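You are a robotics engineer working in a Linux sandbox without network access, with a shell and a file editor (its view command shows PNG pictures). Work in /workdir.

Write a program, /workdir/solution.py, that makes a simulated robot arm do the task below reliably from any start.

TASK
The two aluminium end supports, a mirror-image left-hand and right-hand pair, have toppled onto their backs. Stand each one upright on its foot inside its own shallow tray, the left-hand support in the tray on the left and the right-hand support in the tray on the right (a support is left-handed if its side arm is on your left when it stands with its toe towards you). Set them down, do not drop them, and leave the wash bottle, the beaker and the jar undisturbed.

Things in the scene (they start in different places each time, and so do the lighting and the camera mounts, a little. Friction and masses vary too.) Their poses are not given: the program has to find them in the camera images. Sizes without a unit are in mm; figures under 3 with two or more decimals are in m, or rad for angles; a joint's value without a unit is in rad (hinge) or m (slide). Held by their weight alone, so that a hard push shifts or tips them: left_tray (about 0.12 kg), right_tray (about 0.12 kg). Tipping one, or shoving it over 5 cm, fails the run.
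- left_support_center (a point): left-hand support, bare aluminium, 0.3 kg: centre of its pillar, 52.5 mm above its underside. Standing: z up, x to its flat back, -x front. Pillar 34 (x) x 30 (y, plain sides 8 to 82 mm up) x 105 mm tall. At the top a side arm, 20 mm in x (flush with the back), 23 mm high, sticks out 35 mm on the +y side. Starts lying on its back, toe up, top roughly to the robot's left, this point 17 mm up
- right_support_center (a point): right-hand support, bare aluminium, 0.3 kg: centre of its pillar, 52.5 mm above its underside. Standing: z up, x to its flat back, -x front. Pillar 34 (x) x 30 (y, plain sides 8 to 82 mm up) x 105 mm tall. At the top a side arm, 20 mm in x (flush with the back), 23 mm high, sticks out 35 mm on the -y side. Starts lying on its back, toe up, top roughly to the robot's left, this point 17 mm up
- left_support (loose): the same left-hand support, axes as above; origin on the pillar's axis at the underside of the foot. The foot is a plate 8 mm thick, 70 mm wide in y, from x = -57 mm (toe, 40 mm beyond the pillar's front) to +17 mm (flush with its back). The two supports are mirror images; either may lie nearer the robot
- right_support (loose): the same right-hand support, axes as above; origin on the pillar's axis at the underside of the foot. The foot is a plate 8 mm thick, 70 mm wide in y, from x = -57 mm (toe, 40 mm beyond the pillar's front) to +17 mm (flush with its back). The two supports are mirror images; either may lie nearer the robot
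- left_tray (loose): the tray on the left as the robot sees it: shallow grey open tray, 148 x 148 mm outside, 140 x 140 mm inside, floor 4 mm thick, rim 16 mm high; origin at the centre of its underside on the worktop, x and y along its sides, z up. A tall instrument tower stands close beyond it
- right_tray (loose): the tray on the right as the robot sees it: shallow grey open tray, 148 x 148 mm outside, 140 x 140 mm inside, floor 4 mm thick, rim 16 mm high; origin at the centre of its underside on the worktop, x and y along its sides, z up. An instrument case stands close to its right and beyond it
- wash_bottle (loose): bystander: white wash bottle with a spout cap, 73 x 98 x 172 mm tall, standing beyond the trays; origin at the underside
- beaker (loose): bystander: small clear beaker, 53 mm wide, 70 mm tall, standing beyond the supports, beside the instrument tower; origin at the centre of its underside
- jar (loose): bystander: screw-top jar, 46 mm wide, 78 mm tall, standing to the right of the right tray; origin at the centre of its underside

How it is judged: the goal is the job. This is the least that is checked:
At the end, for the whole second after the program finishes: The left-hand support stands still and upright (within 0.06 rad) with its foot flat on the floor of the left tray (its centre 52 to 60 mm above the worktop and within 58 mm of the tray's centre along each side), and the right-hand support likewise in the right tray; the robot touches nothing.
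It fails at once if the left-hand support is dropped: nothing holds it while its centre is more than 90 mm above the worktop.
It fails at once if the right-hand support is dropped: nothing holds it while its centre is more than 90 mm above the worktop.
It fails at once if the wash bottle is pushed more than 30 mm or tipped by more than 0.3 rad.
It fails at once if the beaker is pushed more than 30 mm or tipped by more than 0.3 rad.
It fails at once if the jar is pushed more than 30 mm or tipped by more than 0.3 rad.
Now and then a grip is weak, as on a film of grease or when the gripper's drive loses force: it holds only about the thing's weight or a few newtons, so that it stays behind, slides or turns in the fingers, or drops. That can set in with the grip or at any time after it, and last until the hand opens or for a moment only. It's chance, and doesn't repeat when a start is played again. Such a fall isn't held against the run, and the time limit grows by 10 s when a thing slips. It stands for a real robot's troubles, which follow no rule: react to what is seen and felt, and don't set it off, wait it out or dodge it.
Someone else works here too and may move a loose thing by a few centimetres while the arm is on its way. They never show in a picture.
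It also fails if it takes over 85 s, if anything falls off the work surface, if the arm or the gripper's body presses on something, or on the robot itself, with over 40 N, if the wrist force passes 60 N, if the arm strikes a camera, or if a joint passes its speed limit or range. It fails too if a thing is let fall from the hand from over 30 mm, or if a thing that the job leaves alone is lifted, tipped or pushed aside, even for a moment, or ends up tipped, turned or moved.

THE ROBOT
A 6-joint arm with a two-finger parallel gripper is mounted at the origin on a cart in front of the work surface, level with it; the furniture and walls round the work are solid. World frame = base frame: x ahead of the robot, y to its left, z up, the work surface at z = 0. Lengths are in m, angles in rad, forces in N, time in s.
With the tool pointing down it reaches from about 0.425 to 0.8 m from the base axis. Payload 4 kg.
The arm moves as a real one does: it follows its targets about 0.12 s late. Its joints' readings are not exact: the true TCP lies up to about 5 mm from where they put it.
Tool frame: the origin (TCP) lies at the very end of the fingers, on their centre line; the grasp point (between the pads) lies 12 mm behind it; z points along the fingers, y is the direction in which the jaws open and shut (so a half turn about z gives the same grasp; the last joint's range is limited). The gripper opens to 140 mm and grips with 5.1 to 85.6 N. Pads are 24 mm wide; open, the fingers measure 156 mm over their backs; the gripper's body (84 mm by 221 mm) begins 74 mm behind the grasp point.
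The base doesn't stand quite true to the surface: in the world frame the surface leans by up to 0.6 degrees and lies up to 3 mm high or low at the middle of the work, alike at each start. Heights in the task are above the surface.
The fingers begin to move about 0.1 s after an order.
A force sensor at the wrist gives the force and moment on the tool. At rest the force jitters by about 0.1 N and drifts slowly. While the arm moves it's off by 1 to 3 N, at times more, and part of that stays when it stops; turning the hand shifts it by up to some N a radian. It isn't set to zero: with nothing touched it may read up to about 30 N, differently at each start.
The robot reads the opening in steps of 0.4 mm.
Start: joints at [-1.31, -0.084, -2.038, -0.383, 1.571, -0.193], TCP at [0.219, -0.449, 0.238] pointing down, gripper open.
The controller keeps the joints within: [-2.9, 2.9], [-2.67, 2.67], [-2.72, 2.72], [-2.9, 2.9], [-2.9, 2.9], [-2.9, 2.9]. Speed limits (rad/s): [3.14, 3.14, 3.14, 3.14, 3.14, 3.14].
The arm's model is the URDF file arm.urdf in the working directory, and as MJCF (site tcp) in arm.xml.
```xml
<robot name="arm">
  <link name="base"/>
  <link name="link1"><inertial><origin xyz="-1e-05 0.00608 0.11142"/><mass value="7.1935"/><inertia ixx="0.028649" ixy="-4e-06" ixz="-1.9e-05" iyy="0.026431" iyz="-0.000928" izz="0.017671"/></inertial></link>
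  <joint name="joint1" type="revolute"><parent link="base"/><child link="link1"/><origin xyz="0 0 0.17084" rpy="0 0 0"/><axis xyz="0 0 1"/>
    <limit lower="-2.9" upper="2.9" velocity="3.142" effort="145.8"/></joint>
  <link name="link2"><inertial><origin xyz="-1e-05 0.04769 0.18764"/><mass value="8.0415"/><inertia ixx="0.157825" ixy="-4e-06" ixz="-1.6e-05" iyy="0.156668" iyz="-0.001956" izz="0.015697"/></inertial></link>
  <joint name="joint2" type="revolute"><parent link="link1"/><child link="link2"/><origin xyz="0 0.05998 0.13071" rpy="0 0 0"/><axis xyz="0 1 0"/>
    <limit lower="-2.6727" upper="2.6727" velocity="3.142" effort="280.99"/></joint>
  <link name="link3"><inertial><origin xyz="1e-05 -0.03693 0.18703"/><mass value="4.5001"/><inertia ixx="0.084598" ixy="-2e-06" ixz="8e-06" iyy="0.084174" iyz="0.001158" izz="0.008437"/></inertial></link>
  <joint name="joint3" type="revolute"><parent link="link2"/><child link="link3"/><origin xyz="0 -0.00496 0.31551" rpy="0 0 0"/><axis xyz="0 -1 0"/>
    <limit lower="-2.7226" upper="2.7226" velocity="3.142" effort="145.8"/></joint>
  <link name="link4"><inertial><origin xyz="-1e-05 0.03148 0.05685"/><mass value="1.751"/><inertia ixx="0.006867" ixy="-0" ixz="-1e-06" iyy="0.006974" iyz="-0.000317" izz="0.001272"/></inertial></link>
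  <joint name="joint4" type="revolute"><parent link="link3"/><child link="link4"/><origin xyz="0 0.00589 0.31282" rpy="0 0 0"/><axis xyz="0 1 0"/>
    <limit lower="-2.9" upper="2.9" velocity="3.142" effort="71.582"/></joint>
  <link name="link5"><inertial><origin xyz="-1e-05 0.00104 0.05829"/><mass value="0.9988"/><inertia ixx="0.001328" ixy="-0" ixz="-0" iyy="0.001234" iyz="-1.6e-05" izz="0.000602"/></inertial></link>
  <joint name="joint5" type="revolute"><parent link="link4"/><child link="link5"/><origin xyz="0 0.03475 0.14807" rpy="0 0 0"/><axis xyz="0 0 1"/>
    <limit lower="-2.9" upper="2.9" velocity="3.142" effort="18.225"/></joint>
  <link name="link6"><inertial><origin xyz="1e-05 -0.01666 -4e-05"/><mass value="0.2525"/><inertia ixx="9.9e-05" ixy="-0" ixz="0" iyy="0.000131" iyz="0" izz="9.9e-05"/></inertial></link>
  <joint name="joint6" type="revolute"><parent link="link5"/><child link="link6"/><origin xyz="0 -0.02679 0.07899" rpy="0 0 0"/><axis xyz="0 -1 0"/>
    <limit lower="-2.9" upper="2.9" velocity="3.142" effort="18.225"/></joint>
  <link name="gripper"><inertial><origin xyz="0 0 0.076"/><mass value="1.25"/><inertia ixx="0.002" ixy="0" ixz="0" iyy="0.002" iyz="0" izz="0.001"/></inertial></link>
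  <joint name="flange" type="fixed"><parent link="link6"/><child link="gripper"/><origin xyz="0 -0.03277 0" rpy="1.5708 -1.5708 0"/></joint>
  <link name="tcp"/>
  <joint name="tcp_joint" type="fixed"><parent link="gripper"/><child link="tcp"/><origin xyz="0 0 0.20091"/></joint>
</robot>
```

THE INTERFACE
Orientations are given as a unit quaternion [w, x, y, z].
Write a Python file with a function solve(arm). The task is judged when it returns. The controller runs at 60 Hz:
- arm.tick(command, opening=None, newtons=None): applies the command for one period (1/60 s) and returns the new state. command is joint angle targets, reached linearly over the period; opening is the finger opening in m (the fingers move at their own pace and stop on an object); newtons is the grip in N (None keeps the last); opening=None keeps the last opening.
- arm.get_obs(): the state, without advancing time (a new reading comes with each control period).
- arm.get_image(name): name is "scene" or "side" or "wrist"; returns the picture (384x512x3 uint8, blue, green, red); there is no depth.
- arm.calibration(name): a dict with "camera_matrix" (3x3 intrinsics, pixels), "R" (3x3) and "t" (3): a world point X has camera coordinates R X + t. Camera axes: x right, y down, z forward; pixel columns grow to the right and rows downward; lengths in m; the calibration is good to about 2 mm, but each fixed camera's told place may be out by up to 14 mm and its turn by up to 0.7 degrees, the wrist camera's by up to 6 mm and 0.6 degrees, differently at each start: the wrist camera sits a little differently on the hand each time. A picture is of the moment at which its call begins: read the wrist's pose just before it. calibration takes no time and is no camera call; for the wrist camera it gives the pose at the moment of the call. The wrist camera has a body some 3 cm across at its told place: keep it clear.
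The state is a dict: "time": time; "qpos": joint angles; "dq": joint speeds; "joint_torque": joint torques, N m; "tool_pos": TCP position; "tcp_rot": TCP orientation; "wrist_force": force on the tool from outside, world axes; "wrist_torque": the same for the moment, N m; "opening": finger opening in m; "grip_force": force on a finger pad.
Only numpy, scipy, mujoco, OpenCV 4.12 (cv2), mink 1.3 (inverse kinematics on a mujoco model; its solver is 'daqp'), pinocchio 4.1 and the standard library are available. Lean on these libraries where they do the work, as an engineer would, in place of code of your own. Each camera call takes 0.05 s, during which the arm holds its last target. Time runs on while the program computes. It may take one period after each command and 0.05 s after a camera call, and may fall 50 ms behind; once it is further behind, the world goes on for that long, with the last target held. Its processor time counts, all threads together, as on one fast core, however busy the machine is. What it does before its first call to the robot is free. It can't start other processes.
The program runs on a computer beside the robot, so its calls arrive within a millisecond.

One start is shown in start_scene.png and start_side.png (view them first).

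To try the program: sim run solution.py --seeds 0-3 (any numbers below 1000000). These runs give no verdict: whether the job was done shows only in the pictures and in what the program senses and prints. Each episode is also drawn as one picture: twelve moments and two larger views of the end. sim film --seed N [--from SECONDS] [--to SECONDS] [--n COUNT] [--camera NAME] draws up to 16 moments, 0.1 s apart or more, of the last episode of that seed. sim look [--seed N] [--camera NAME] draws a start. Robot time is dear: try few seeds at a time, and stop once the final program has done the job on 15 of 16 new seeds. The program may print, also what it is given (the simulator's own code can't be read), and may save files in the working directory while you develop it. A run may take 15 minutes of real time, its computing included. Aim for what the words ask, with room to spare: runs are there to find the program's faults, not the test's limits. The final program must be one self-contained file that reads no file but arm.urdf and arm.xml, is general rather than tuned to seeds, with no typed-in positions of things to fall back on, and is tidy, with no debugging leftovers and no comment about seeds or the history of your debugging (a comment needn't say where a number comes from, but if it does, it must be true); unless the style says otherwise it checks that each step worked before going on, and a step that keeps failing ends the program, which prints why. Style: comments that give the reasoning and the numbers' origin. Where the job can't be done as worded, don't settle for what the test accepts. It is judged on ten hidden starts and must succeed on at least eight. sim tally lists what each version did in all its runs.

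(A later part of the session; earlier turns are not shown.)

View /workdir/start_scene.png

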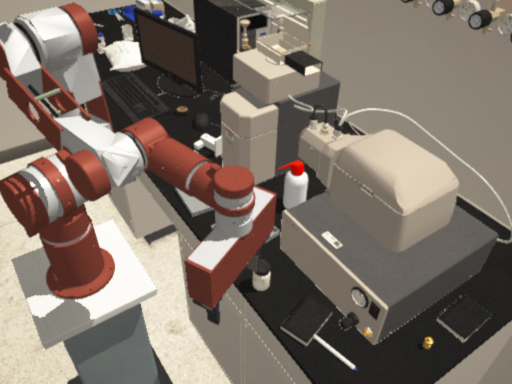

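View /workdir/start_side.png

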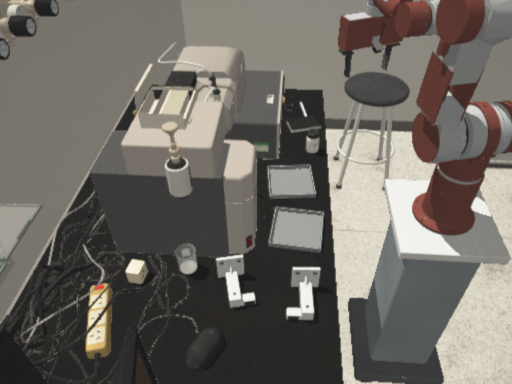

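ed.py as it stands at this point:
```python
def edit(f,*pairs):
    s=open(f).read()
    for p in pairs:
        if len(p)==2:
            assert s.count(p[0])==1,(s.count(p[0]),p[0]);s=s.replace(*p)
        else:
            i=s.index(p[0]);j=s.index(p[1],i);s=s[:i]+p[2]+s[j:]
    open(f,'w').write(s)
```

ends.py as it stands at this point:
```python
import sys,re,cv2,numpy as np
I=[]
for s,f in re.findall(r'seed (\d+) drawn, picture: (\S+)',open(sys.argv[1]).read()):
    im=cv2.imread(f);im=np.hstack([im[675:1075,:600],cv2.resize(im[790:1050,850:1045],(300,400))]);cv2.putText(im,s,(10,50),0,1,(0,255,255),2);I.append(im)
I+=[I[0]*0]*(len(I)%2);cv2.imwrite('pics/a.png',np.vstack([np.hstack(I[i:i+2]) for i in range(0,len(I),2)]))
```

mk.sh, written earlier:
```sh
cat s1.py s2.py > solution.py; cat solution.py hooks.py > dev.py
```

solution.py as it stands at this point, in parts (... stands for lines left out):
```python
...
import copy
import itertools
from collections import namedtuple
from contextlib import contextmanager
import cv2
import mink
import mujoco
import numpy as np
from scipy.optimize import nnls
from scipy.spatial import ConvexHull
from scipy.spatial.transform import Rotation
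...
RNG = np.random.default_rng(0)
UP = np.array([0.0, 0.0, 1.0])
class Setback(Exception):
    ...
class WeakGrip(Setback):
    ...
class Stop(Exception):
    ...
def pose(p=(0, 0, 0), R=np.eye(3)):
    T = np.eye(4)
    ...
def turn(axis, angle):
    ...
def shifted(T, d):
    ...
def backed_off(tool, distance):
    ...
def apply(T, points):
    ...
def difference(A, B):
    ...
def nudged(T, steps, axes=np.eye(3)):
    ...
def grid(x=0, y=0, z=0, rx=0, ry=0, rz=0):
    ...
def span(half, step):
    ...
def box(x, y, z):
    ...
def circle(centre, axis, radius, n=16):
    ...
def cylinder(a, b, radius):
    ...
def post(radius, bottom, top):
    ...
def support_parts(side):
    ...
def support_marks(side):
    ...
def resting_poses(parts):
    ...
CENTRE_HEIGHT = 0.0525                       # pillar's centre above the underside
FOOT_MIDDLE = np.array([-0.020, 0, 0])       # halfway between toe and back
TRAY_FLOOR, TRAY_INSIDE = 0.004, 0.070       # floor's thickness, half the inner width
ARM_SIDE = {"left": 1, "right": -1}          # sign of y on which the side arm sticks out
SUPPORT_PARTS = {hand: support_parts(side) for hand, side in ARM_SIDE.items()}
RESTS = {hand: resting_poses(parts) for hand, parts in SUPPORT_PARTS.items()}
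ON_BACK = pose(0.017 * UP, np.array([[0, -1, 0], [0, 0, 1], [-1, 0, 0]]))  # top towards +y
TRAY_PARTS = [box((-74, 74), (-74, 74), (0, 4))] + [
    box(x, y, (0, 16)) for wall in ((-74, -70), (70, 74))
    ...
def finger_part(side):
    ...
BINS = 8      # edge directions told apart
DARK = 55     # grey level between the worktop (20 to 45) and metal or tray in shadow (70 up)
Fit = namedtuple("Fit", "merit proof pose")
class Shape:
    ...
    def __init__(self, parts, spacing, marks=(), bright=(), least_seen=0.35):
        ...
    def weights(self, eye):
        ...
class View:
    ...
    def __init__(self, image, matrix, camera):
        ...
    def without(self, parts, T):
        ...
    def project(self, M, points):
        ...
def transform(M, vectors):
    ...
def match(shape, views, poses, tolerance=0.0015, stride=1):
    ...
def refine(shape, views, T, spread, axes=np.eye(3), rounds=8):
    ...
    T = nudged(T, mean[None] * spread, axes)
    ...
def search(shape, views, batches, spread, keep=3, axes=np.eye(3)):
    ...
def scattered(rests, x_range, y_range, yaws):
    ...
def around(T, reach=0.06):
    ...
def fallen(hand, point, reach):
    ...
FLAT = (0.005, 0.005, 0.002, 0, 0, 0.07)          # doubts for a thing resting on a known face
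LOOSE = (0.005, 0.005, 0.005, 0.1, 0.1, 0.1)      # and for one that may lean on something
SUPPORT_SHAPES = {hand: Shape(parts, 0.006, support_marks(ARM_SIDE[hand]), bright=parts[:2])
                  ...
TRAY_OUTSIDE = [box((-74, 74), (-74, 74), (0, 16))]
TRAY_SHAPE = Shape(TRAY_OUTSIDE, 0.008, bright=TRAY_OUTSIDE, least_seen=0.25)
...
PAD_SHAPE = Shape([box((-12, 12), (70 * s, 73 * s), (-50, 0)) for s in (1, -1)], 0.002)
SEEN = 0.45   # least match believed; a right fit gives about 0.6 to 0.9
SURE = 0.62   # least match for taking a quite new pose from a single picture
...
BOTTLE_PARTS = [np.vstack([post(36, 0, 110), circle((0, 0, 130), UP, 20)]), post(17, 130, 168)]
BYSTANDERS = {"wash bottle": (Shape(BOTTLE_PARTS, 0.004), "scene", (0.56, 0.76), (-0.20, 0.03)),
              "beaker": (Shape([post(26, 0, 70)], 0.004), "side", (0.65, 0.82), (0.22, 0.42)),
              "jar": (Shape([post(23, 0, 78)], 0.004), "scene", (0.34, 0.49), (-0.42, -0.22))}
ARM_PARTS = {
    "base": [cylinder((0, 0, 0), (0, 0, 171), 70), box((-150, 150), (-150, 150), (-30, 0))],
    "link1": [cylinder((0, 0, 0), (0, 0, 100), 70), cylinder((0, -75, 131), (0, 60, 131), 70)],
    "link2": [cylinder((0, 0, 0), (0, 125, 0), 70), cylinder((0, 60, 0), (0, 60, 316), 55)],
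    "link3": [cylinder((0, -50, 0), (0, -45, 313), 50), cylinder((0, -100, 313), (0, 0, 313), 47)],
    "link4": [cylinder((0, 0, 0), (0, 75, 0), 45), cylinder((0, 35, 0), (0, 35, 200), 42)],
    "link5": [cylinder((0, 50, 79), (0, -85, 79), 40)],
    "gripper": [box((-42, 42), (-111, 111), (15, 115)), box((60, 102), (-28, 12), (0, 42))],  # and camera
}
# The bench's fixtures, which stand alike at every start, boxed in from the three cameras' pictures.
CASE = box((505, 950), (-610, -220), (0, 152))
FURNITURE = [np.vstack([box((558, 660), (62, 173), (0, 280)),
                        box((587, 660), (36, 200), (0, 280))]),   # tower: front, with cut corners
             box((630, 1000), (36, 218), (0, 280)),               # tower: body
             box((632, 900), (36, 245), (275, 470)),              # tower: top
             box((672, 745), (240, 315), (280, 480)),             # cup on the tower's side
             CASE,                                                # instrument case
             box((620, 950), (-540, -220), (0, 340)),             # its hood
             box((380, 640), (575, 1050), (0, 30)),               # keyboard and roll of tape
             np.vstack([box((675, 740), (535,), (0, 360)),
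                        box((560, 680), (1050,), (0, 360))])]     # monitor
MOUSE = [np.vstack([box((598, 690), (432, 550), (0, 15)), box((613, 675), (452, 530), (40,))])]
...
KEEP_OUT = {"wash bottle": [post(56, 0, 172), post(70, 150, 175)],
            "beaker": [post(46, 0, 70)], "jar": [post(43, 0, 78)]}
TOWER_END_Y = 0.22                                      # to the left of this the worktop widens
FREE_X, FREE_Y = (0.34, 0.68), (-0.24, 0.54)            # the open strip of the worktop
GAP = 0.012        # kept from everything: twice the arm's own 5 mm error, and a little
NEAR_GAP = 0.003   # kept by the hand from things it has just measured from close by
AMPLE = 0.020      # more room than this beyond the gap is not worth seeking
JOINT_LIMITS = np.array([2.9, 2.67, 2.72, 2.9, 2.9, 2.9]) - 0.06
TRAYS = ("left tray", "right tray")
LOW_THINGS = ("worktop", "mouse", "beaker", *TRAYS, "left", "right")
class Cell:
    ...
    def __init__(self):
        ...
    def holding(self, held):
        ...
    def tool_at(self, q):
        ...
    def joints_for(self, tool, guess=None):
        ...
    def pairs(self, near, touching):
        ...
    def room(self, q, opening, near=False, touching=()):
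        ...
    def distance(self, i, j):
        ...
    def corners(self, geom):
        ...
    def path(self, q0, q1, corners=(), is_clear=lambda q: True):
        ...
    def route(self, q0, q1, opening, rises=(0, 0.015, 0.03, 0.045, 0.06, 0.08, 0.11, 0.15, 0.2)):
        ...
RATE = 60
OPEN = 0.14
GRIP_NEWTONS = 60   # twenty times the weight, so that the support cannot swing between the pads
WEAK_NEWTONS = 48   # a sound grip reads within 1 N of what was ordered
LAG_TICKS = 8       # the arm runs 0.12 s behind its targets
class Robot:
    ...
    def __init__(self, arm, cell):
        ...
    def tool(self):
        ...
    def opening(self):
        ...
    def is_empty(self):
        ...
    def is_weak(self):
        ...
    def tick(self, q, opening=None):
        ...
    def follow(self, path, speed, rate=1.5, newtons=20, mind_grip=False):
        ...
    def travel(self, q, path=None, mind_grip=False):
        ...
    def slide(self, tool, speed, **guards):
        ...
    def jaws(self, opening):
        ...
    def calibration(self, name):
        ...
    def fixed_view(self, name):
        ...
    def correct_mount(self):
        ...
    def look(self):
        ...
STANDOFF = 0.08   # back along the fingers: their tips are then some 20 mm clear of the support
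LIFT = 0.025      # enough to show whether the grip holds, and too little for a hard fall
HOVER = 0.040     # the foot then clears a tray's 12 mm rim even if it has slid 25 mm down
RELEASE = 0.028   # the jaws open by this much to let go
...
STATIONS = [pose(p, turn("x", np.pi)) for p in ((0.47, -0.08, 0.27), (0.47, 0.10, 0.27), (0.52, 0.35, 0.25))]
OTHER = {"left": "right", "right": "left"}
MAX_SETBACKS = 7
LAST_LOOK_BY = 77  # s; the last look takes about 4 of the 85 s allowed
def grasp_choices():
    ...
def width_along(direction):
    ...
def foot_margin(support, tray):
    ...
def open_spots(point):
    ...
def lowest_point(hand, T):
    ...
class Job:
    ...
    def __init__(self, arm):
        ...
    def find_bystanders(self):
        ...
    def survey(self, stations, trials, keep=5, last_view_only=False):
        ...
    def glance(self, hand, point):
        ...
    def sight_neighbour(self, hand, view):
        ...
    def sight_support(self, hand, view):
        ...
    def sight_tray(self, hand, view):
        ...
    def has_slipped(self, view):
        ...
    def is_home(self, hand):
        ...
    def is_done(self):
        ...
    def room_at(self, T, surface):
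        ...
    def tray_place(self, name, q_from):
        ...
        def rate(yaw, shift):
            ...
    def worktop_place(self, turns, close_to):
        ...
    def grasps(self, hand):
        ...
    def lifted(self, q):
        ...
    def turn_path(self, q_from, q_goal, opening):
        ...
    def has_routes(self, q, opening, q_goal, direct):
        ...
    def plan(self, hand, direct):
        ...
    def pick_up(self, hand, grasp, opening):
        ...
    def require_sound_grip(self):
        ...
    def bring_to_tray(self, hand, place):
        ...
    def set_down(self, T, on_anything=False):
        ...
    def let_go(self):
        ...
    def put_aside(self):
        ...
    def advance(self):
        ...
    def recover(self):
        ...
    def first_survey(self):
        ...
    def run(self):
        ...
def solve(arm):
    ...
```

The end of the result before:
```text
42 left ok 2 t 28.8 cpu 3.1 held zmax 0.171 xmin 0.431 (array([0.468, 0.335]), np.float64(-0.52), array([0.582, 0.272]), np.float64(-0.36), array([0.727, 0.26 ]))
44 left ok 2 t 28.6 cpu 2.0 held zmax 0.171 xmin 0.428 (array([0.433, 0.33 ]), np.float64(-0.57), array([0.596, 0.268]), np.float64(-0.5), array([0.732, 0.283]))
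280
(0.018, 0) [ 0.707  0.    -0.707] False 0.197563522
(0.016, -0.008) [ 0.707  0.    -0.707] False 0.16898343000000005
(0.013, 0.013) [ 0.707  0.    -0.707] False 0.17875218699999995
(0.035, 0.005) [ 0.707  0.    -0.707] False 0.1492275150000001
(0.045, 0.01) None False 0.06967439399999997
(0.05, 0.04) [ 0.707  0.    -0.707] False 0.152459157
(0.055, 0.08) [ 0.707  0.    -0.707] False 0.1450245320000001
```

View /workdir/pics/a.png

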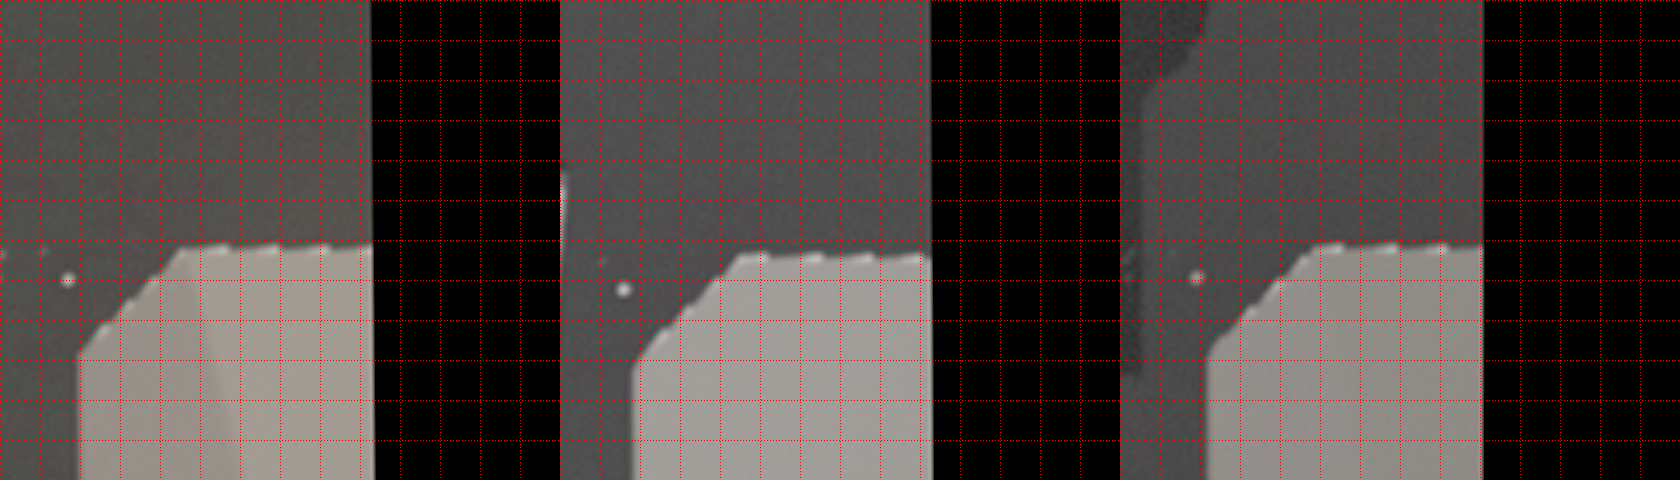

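```bash
cd /workdir; python3 - <<'E'
from ed import edit
edit('s2.py',("FURNITURE = [np.vstack","             box((630","FURNITURE = [box((558, 660), (40, 200), (0, 280)),                # tower: front\n"))
E
sh mk.sh; export OPENBLAS_NUM_THREADS=1; python3 t2.py 0 70 > o1 & python3 t2.py 70 140 > o2 & python3 t2.py 140 210 > o3 & python3 t2.py 210 280 > o4; wait; cat o1 o2 o3 o4| awk '/FAIL/ || $11>0.18 || $8>3.5 || $4>2'; n=$(cat o1 o2 o3 o4| grep -c ok); echo $n; unset OPENBLAS_NUM_THREADS; [ $n = 280 ] && (sim run solution.py --seeds 103; sim run solution.py --seeds 200-207) | tee f3; python3 ends.py f3
```

View /workdir/pics/a.png

```text
280
seed 103: ran (50.9 s, 2.55 s of it while the program computed)
  peaks (forces smoothed over 0.04 s; joint_speed as a share of its limit): {'wrist_N': 6.75, 'joint_speed': 0.76}; upsets: ['left_support was moved 18 mm at 5.7 s']
  printed:
    Setback at 11.8 s: the support slipped out of the fingers.
    Both supports were seen standing in their trays.
seed 103 drawn, picture: /workdir/pics/film_40_103.png
1 run
seed 200: ran (45.38 s, 4.56 s of it while the program computed)
  peaks (forces smoothed over 0.04 s; joint_speed as a share of its limit): {'wrist_N': 6.04, 'joint_speed': 0.76}
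  printed:
    Both supports were seen standing in their trays.
seed 201: ran (43.45 s, 2.43 s of it while the program computed)
  peaks (forces smoothed over 0.04 s; joint_speed as a share of its limit): {'wrist_N': 6.37, 'joint_speed': 0.76}
  printed:
    Both supports were seen standing in their trays.
seed 202: ran (49.98 s, 2.88 s of it while the program computed)
  peaks (forces smoothed over 0.04 s; joint_speed as a share of its limit): {'wrist_N': 6.0, 'joint_speed': 0.76}
  printed:
    Setback at 10.0 s: the grip went weak.
    Both supports were seen standing in their trays.
seed 203: ran (45.17 s, 2.6 s of it while the program computed)
  peaks (forces smoothed over 0.04 s; joint_speed as a share of its limit): {'wrist_N': 6.65, 'joint_speed': 0.76}; upsets: ['left_support was moved 23 mm at 6.4 s']
  printed:
    Both supports were seen standing in their trays.
seed 204: ran (43.14 s, 2.56 s of it while the program computed)
  peaks (forces smoothed over 0.04 s; joint_speed as a share of its limit): {'wrist_N': 5.94, 'joint_speed': 0.76}
  printed:
    Both supports were seen standing in their trays.
seed 205: ran (43.34 s, 2.54 s of it while the program computed)
  peaks (forces smoothed over 0.04 s; joint_speed as a share of its limit): {'wrist_N': 6.39, 'joint_speed': 0.76}; upsets: ['left_support was moved 21 mm at 6.2 s']
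  printed:
    Both supports were seen standing in their trays.
seed 206: ran (44.27 s, 3.57 s of it while the program computed)
  peaks (forces smoothed over 0.04 s; joint_speed as a share of its limit): {'wrist_N': 5.76, 'joint_speed': 0.76}; upsets: ['left_support was moved 22 mm at 6.9 s']
  printed:
    Setback at 16.1 s: the right tray is not as expected.
    Both supports were seen standing in their trays.
seed 207: ran (51.75 s, 3.37 s of it while the program computed)
  peaks (forces smoothed over 0.04 s; joint_speed as a share of its limit): {'wrist_N': 6.79, 'joint_speed': 0.76}; upsets: ['left_support was moved 16 mm at 3.5 s']
  printed:
    Setback at 29.8 s: the support slipped out of the fingers.
    Both supports were seen standing in their trays.
seed 200 drawn, picture: /workdir/pics/film_48_200.png
seed 201 drawn, picture: /workdir/pics/film_48_201.png
seed 202 drawn, picture: /workdir/pics/film_48_202.png
seed 203 drawn, picture: /workdir/pics/film_48_203.png
seed 204 drawn, picture: /workdir/pics/film_48_204.png
seed 205 drawn, picture: /workdir/pics/film_48_205.png
seed 206 drawn, picture: /workdir/pics/film_48_206.png
seed 207 drawn, picture: /workdir/pics/film_48_207.png
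8 run
```

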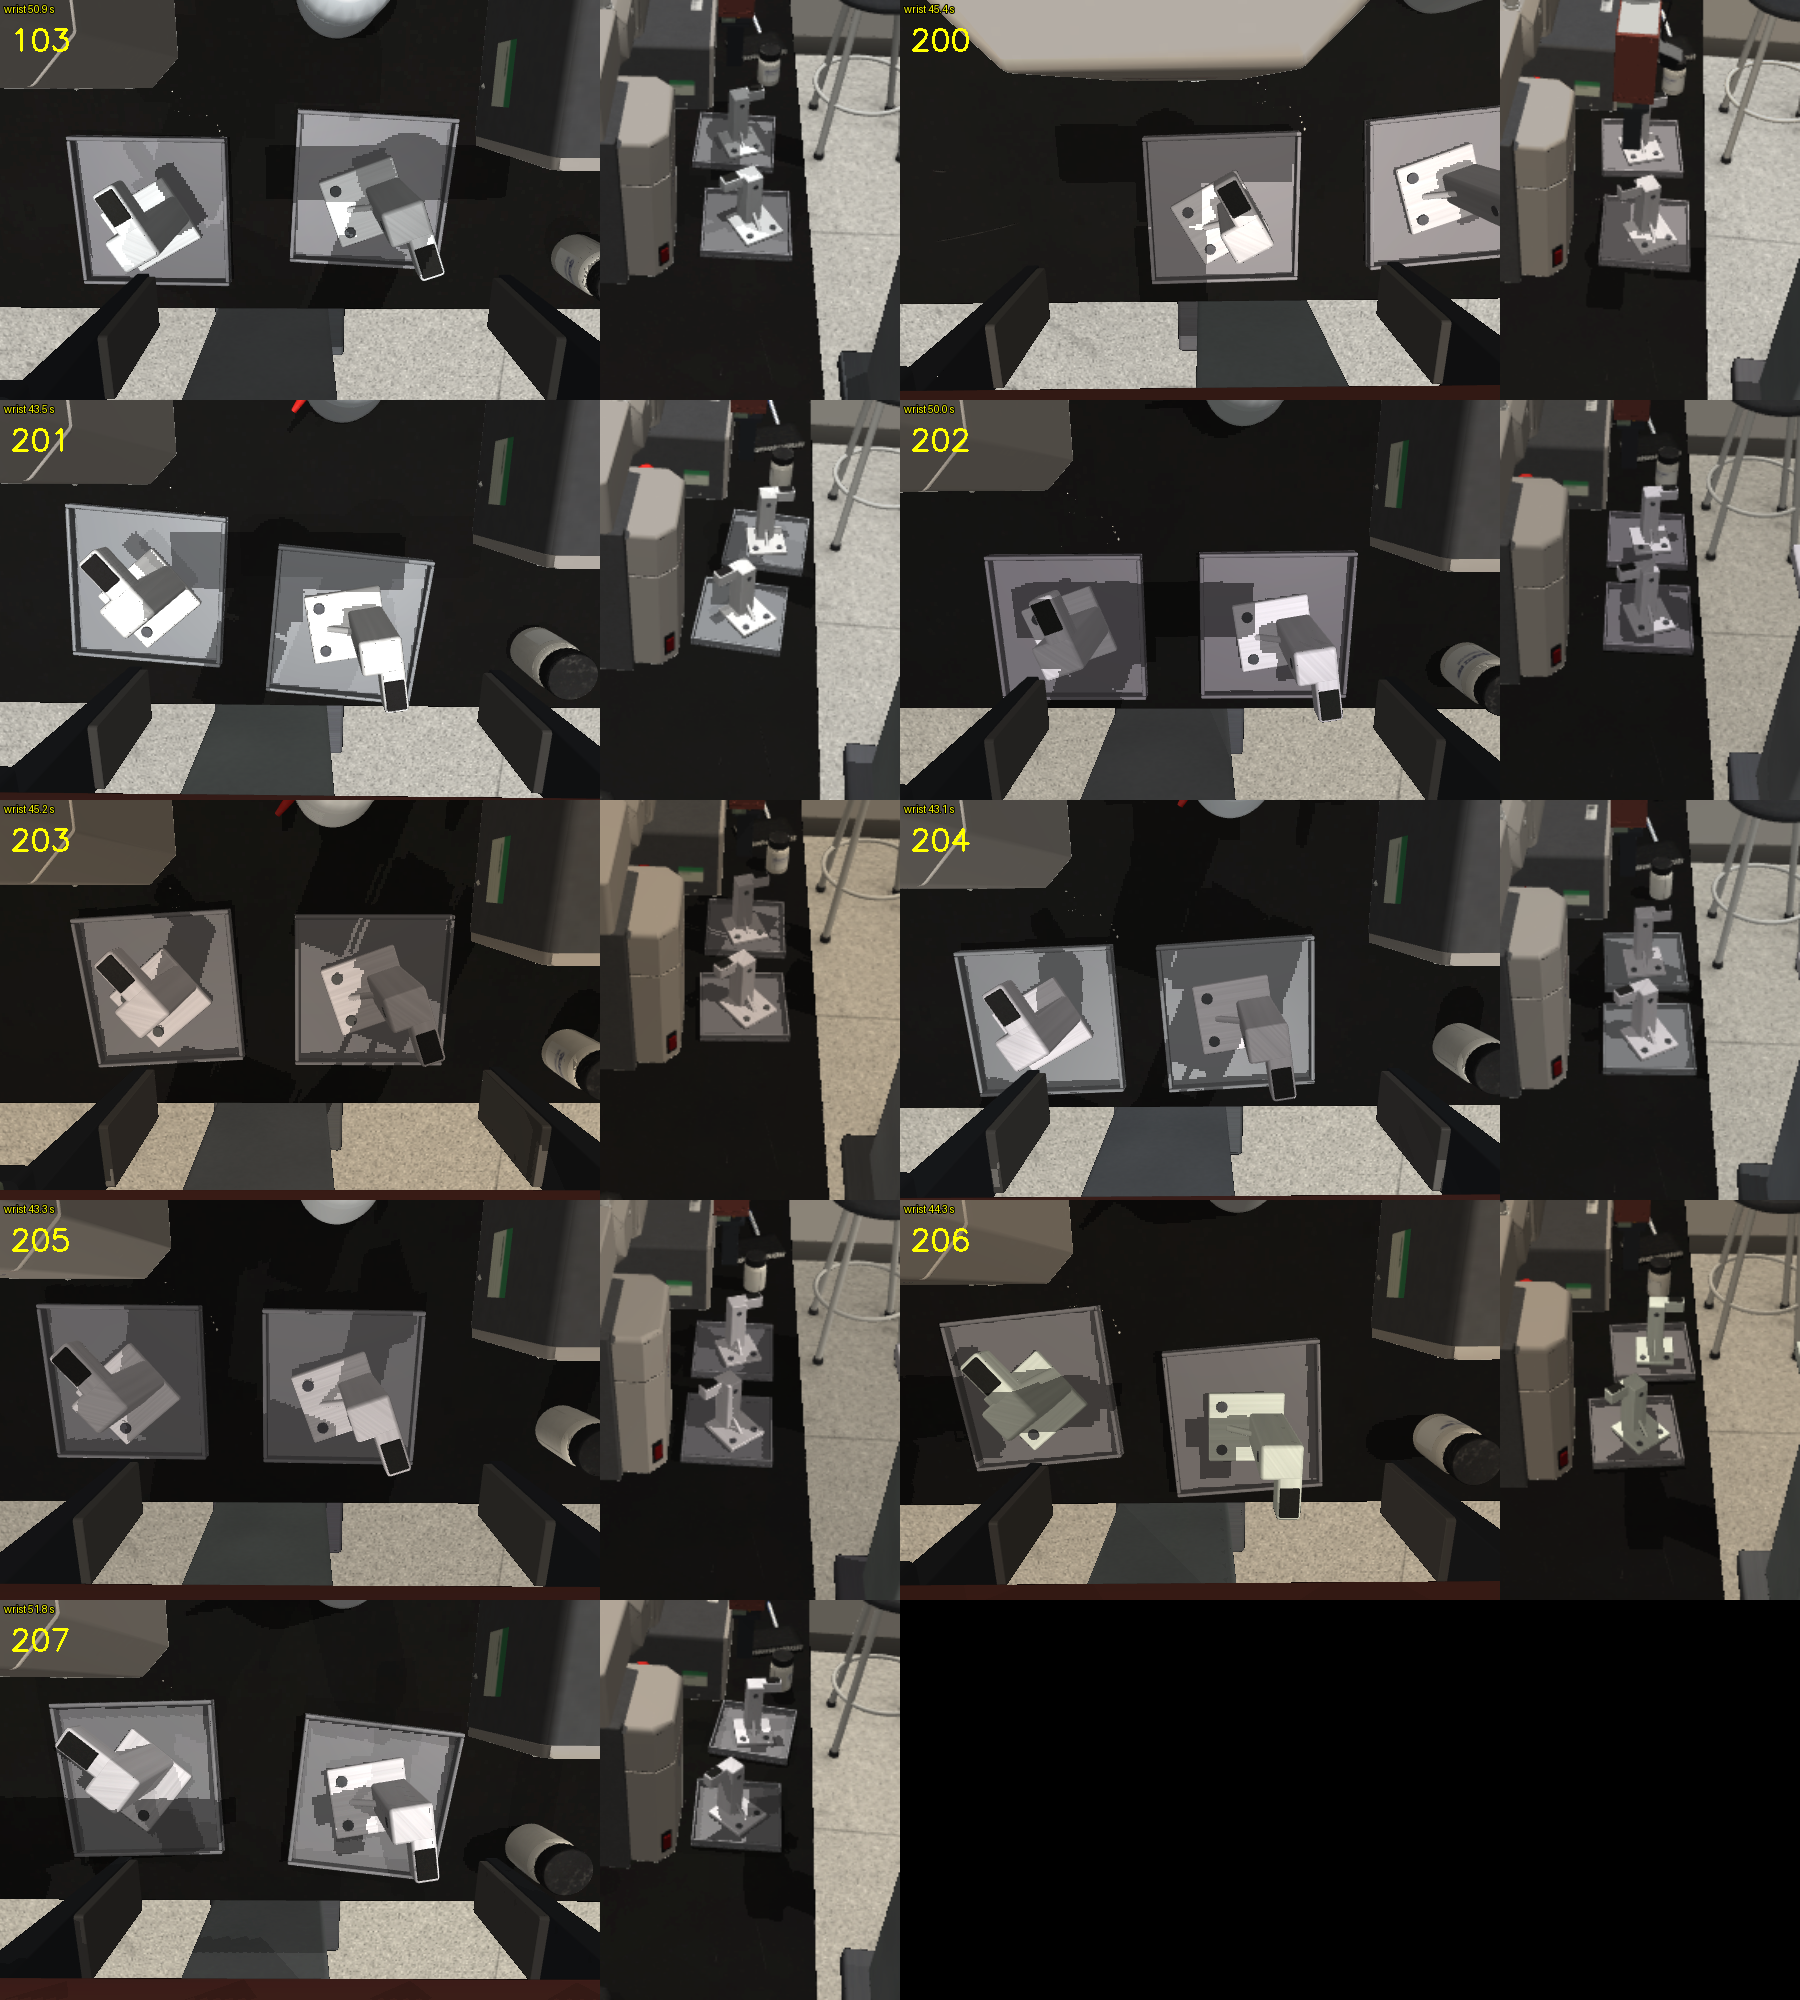

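```bash
cd /workdir; p=$(sim film --seed 207 --from 28.4 --to 30.2 --n 8 --camera wrist | sed 's/.*: //'); cp $p pics/b.png; sim run solution.py --seeds 208-215 | tee f4; python3 ends.py f4
```

View /workdir/pics/a.png

View /workdir/pics/b.png

```text
seed 208: ran (44.34 s, 2.61 s of it while the program computed)
  peaks (forces smoothed over 0.04 s; joint_speed as a share of its limit): {'wrist_N': 6.79, 'joint_speed': 0.76}
  printed:
    Both supports were seen standing in their trays.
seed 209: ran (41.89 s, 2.02 s of it while the program computed)
  peaks (forces smoothed over 0.04 s; joint_speed as a share of its limit): {'wrist_N': 6.25, 'joint_speed': 0.76}
  printed:
    Both supports were seen standing in their trays.
seed 210: ran (43.58 s, 2.27 s of it while the program computed)
  peaks (forces smoothed over 0.04 s; joint_speed as a share of its limit): {'wrist_N': 6.01, 'joint_speed': 0.76}; upsets: ['left_support was moved 23 mm at 5.9 s']
  printed:
    Both supports were seen standing in their trays.
seed 211: ran (60.18 s, 4.44 s of it while the program computed)
  peaks (forces smoothed over 0.04 s; joint_speed as a share of its limit): {'wrist_N': 6.22, 'joint_speed': 0.76}; upsets: ['left_support was moved 22 mm at 6.4 s']
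  printed:
    Setback at 11.6 s: the support slipped out of the fingers.
    Setback at 18.7 s: the grip went weak.
    Both supports were seen standing in their trays.
seed 212: ran (41.81 s, 2.08 s of it while the program computed)
  peaks (forces smoothed over 0.04 s; joint_speed as a share of its limit): {'wrist_N': 6.57, 'joint_speed': 0.76}
  printed:
    Both supports were seen standing in their trays.
seed 213: ran (42.02 s, 1.98 s of it while the program computed)
  peaks (forces smoothed over 0.04 s; joint_speed as a share of its limit): {'wrist_N': 5.57, 'joint_speed': 0.76}
  printed:
    Both supports were seen standing in their trays.
seed 214: ran (46.01 s, 3.02 s of it while the program computed)
  peaks (forces smoothed over 0.04 s; joint_speed as a share of its limit): {'wrist_N': 6.68, 'joint_speed': 0.76}; upsets: ['left_support was moved 24 mm at 6.2 s']
  printed:
    Both supports were seen standing in their trays.
seed 215: ran (42.53 s, 2.5 s of it while the program computed)
  peaks (forces smoothed over 0.04 s; joint_speed as a share of its limit): {'wrist_N': 6.66, 'joint_speed': 0.76}; upsets: ['left_support was moved 25 mm at 3.6 s']
  printed:
    Both supports were seen standing in their trays.
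seed 208 drawn, picture: /workdir/pics/film_56_208.png
seed 209 drawn, picture: /workdir/pics/film_56_209.png
seed 210 drawn, picture: /workdir/pics/film_56_210.png
seed 211 drawn, picture: /workdir/pics/film_56_211.png
seed 212 drawn, picture: /workdir/pics/film_56_212.png
seed 213 drawn, picture: /workdir/pics/film_56_213.png
seed 214 drawn, picture: /workdir/pics/film_56_214.png
seed 215 drawn, picture: /workdir/pics/film_56_215.png
8 run
```

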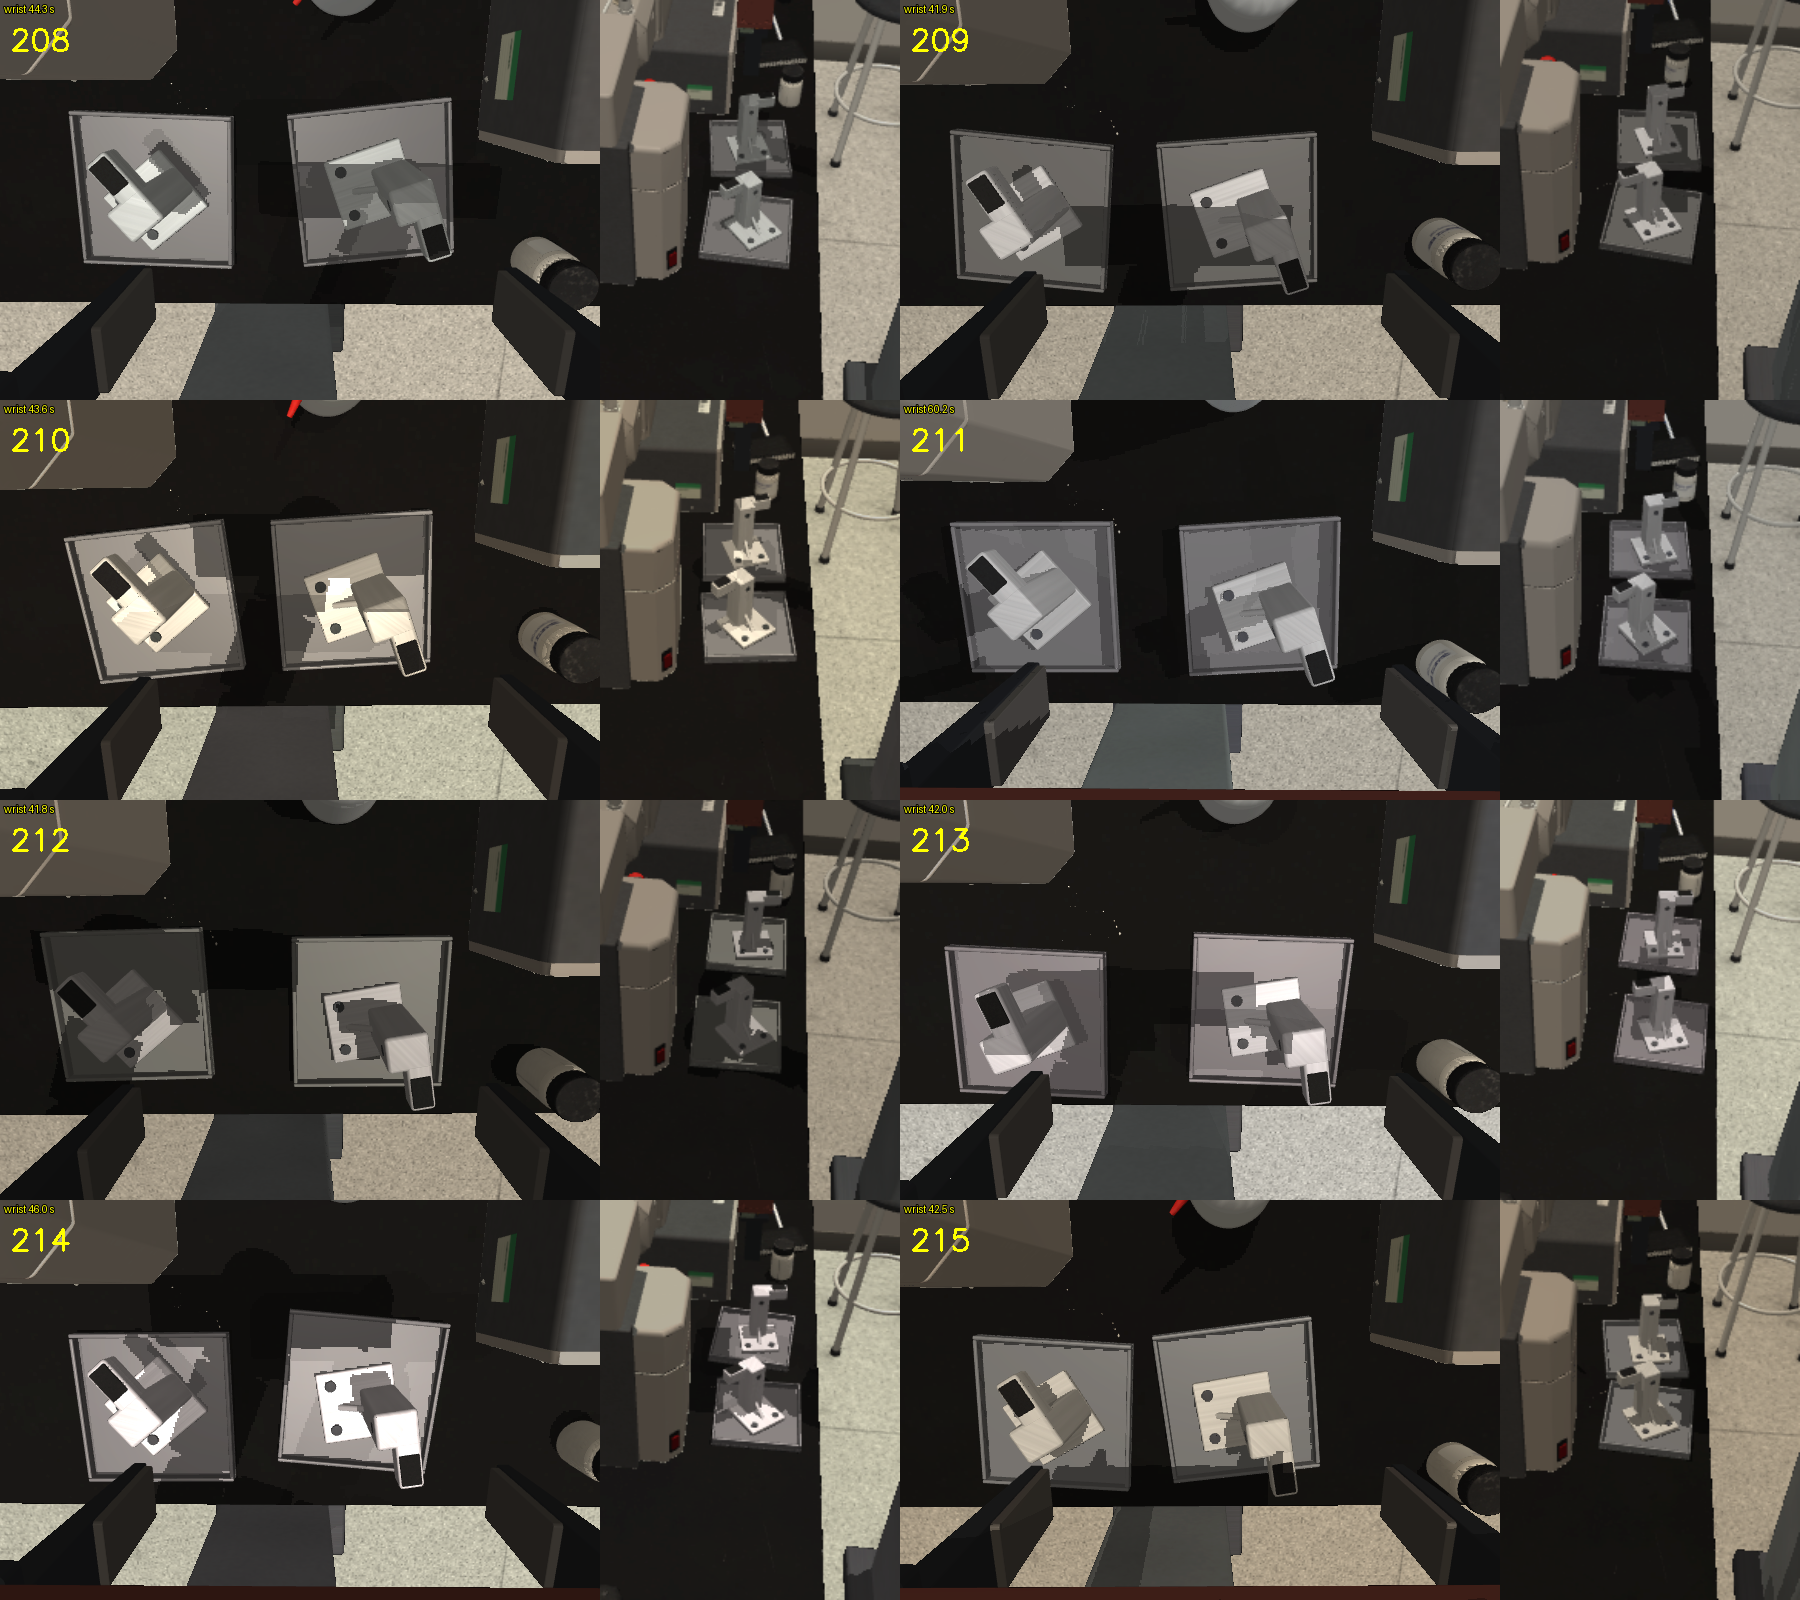

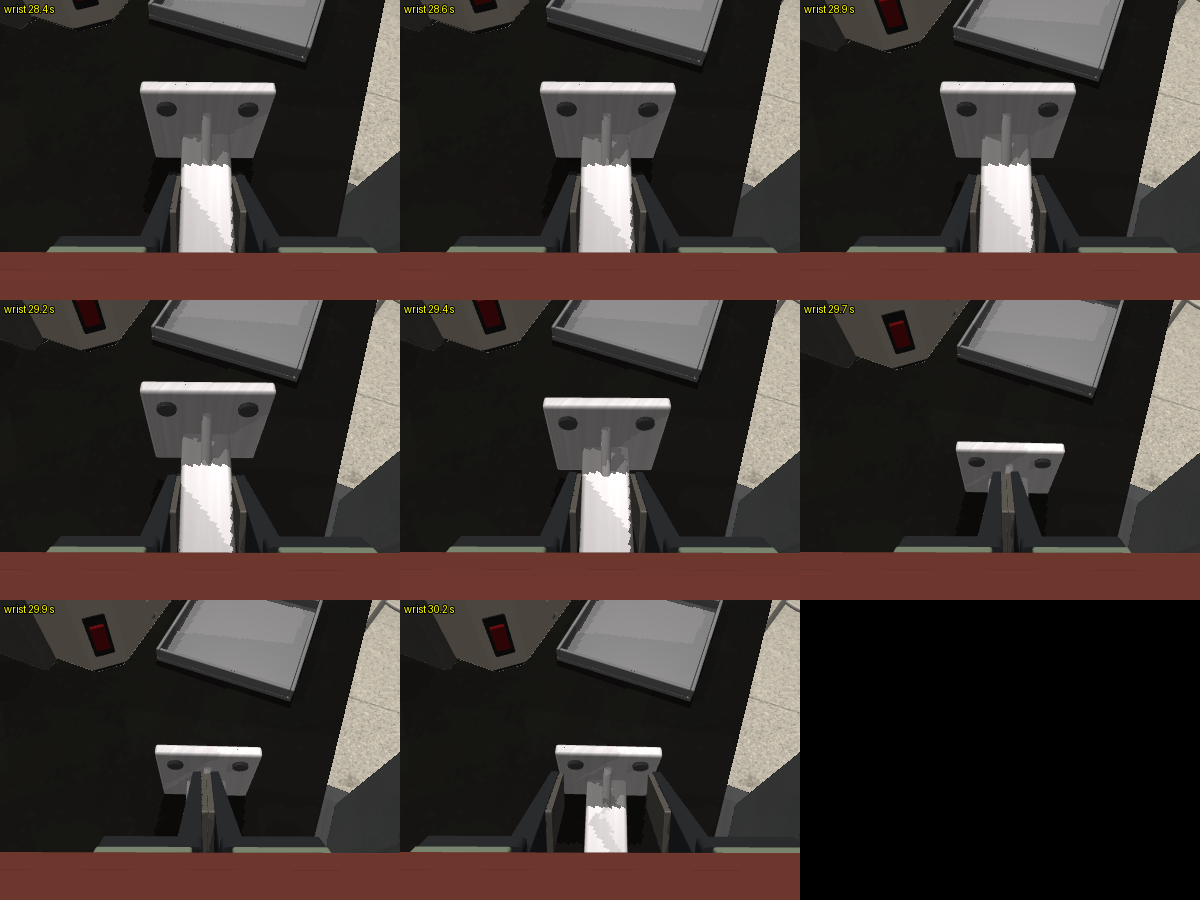

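```bash
cd /workdir && sim tally; wc -l solution.py; python -m py_compile solution.py && echo ok
```

```text
versions 1-2: 5 runs
version 3, dev.py: 2 runs, on seeds 0-1; peak wrist force 6 N, highest fall 0 mm, largest shift of a thing to be left alone 0 mm
version 4, dev.py: 6 runs, on seeds 10-15; peak wrist force 7 N, highest fall 0 mm, largest shift of a thing to be left alone 0 mm
version 5, dev.py: 6 runs, on seeds 16-21; peak wrist force 18 N, highest fall 0 mm, largest shift of a thing to be left alone 0 mm
version 6, inj1.py: 2 runs, on seeds 22-23; peak wrist force 30 N, highest fall 0 mm, largest shift of a thing to be left alone 0 mm
version 7, inj2.py: 2 runs, on seeds 24-25; peak wrist force 34 N, highest fall 24 mm, largest shift of a thing to be left alone 0 mm
version 8, inj1.py: 1 runs, on seeds 22; peak wrist force 6 N, highest fall 0 mm, largest shift of a thing to be left alone 0 mm
version 9, inj2.py: 2 runs, on seeds 24-25; peak wrist force 7 N, highest fall 2 mm, largest shift of a thing to be left alone 0 mm
version 10, inj3.py: 2 runs, on seeds 26-27; peak wrist force 10 N, highest fall 9 mm, largest shift of a thing to be left alone 0 mm
version 11, solution.py: 8 runs, on seeds 100-107; peak wrist force 7 N, highest fall 0 mm, largest shift of a thing to be left alone 0 mm
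version 12, solution.py: 2 runs, on seeds 103,106; peak wrist force 6 N, highest fall 0 mm, largest shift of a thing to be left alone 0 mm
version 13, p2.py: 1 runs, on seeds 103; peak wrist force 6 N, highest fall 0 mm, largest shift of a thing to be left alone 0 mm
version 14, solution.py as it stands: 17 runs, on seeds 103,200-215; peak wrist force 7 N, highest fall 30 mm, largest shift of a thing to be left alone 0 mm
1154 solution.py
ok
```

```bash
cd /workdir && sim tally --help 2>&1 | head -20; grep -l -E "seed 2(0|1)[0-9]" /tmp/bash_jobs.*/*/stdout 2>/dev/null | xargs -r ls -tr | xargs -r grep -h -i -E "seed|fall|fell|slid|slip|weak|lost" | cut -c1-260 | tail -80
```

```text
usage: sim tally [-h] [program]

positional arguments:
  program

options:
  -h, --help  show this help message and exit
```

```bash
cd /workdir && ls -lt | head -30; ls /tmp/bash_jobs.*/ | wc -l; grep -l -E "\b207\b" *.log *.txt *.out 2>/dev/null
```

```text
total 1184
drwxr-xr-x 2 agent agent   4096 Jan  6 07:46 __pycache__
-rw-r--r-- 1 agent agent   2707 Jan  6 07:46 f4
drwxr-xr-x 2 agent agent   4096 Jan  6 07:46 pics
-rw-r--r-- 1 agent agent   3182 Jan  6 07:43 f3
-rw-r--r-- 1 agent agent  11482 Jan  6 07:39 o3
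-rw-r--r-- 1 agent agent  11463 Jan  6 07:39 o2
-rw-r--r-- 1 agent agent  11496 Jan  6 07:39 o4
-rw-r--r-- 1 agent agent  11415 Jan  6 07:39 o1
-rw-r--r-- 1 agent agent  61728 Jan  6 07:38 dev.py
-rw-r--r-- 1 agent agent  59620 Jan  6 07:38 solution.py
-rw-r--r-- 1 agent agent  43810 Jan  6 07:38 s2.py
-rw-r--r-- 1 agent agent    410 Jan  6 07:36 t4.py
-rw-r--r-- 1 agent agent   3102 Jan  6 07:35 t2.py
-rw-r--r-- 1 agent agent    489 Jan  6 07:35 a.py
drwxr-xr-x 2 agent agent   4096 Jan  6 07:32 d
-rw-r--r-- 1 agent agent  59912 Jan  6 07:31 p2.py
-rw-r--r-- 1 agent agent    969 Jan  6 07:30 f2
-rw-r--r-- 1 agent agent    385 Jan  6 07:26 ends.py
-rw-r--r-- 1 agent agent   3252 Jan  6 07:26 f1
-rw-r--r-- 1 agent agent  15810 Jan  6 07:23 s1.py
-rw-r--r-- 1 agent agent  19410 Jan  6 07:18 o5
-rw-r--r-- 1 agent agent  59655 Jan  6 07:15 inj3.py
-rw-r--r-- 1 agent agent  59646 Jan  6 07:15 inj2.py
-rw-r--r-- 1 agent agent  59646 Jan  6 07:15 inj1.py
-rw-r--r-- 1 agent agent   1558 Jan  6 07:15 t6.py
-rw-r--r-- 1 agent agent   1432 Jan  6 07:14 t7.py
-rw-r--r-- 1 agent agent    505 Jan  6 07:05 inj.py
-rw-r--r-- 1 agent agent   2108 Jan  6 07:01 hooks.py
-rw-r--r-- 1 agent agent   1076 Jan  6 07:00 t5.py
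1
```

```bash
cd /workdir && cat f3 f4
```

```text
seed 103: ran (50.9 s, 2.55 s of it while the program computed)
  peaks (forces smoothed over 0.04 s; joint_speed as a share of its limit): {'wrist_N': 6.75, 'joint_speed': 0.76}; upsets: ['left_support was moved 18 mm at 5.7 s']
  printed:
    Setback at 11.8 s: the support slipped out of the fingers.
    Both supports were seen standing in their trays.
seed 103 drawn, picture: /workdir/pics/film_40_103.png
1 run
seed 200: ran (45.38 s, 4.56 s of it while the program computed)
  peaks (forces smoothed over 0.04 s; joint_speed as a share of its limit): {'wrist_N': 6.04, 'joint_speed': 0.76}
  printed:
    Both supports were seen standing in their trays.
seed 201: ran (43.45 s, 2.43 s of it while the program computed)
  peaks (forces smoothed over 0.04 s; joint_speed as a share of its limit): {'wrist_N': 6.37, 'joint_speed': 0.76}
  printed:
    Both supports were seen standing in their trays.
seed 202: ran (49.98 s, 2.88 s of it while the program computed)
  peaks (forces smoothed over 0.04 s; joint_speed as a share of its limit): {'wrist_N': 6.0, 'joint_speed': 0.76}
  printed:
    Setback at 10.0 s: the grip went weak.
    Both supports were seen standing in their trays.
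seed 203: ran (45.17 s, 2.6 s of it while the program computed)
  peaks (forces smoothed over 0.04 s; joint_speed as a share of its limit): {'wrist_N': 6.65, 'joint_speed': 0.76}; upsets: ['left_support was moved 23 mm at 6.4 s']
  printed:
    Both supports were seen standing in their trays.
seed 204: ran (43.14 s, 2.56 s of it while the program computed)
  peaks (forces smoothed over 0.04 s; joint_speed as a share of its limit): {'wrist_N': 5.94, 'joint_speed': 0.76}
  printed:
    Both supports were seen standing in their trays.
seed 205: ran (43.34 s, 2.54 s of it while the program computed)
  peaks (forces smoothed over 0.04 s; joint_speed as a share of its limit): {'wrist_N': 6.39, 'joint_speed': 0.76}; upsets: ['left_support was moved 21 mm at 6.2 s']
  printed:
    Both supports were seen standing in their trays.
seed 206: ran (44.27 s, 3.57 s of it while the program computed)
  peaks (forces smoothed over 0.04 s; joint_speed as a share of its limit): {'wrist_N': 5.76, 'joint_speed': 0.76}; upsets: ['left_support was moved 22 mm at 6.9 s']
  printed:
    Setback at 16.1 s: the right tray is not as expected.
    Both supports were seen standing in their trays.
seed 207: ran (51.75 s, 3.37 s of it while the program computed)
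  peaks (forces smoothed over 0.04 s; joint_speed as a share of its limit): {'wrist_N': 6.79, 'joint_speed': 0.76}; upsets: ['left_support was moved 16 mm at 3.5 s']
  printed:
    Setback at 29.8 s: the support slipped out of the fingers.
    Both supports were seen standing in their trays.
seed 200 drawn, picture: /workdir/pics/film_48_200.png
seed 201 drawn, picture: /workdir/pics/film_48_201.png
seed 202 drawn, picture: /workdir/pics/film_48_202.png
seed 203 drawn, picture: /workdir/pics/film_48_203.png
seed 204 drawn, picture: /workdir/pics/film_48_204.png
seed 205 drawn, picture: /workdir/pics/film_48_205.png
seed 206 drawn, picture: /workdir/pics/film_48_206.png
seed 207 drawn, picture: /workdir/pics/film_48_207.png
8 run
seed 208: ran (44.34 s, 2.61 s of it while the program computed)
  peaks (forces smoothed over 0.04 s; joint_speed as a share of its limit): {'wrist_N': 6.79, 'joint_speed': 0.76}
  printed:
    Both supports were seen standing in their trays.
seed 209: ran (41.89 s, 2.02 s of it while the program computed)
  peaks (forces smoothed over 0.04 s; joint_speed as a share of its limit): {'wrist_N': 6.25, 'joint_speed': 0.76}
  printed:
    Both supports were seen standing in their trays.
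seed 210: ran (43.58 s, 2.27 s of it while the program computed)
  peaks (forces smoothed over 0.04 s; joint_speed as a share of its limit): {'wrist_N': 6.01, 'joint_speed': 0.76}; upsets: ['left_support was moved 23 mm at 5.9 s']
  printed:
    Both supports were seen standing in their trays.
seed 211: ran (60.18 s, 4.44 s of it while the program computed)
  peaks (forces smoothed over 0.04 s; joint_speed as a share of its limit): {'wrist_N': 6.22, 'joint_speed': 0.76}; upsets: ['left_support was moved 22 mm at 6.4 s']
  printed:
    Setback at 11.6 s: the support slipped out of the fingers.
    Setback at 18.7 s: the grip went weak.
    Both supports were seen standing in their trays.
seed 212: ran (41.81 s, 2.08 s of it while the program computed)
  peaks (forces smoothed over 0.04 s; joint_speed as a share of its limit): {'wrist_N': 6.57, 'joint_speed': 0.76}
  printed:
    Both supports were seen standing in their trays.
seed 213: ran (42.02 s, 1.98 s of it while the program computed)
  peaks (forces smoothed over 0.04 s; joint_speed as a share of its limit): {'wrist_N': 5.57, 'joint_speed': 0.76}
  printed:
    Both supports were seen standing in their trays.
seed 214: ran (46.01 s, 3.02 s of it while the program computed)
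  peaks (forces smoothed over 0.04 s; joint_speed as a share of its limit): {'wrist_N': 6.68, 'joint_speed': 0.76}; upsets: ['left_support was moved 24 mm at 6.2 s']
  printed:
    Both supports were seen standing in their trays.
seed 215: ran (42.53 s, 2.5 s of it while the program computed)
  peaks (forces smoothed over 0.04 s; joint_speed as a share of its limit): {'wrist_N': 6.66, 'joint_speed': 0.76}; upsets: ['left_support was moved 25 mm at 3.6 s']
  printed:
    Both supports were seen standing in their trays.
seed 208 drawn, picture: /workdir/pics/film_56_208.png
seed 209 drawn, picture: /workdir/pics/film_56_209.png
seed 210 drawn, picture: /workdir/pics/film_56_210.png
seed 211 drawn, picture: /workdir/pics/film_56_211.png
seed 212 drawn, picture: /workdir/pics/film_56_212.png
seed 213 drawn, picture: /workdir/pics/film_56_213.png
seed 214 drawn, picture: /workdir/pics/film_56_214.png
seed 215 drawn, picture: /workdir/pics/film_56_215.png
8 run
```

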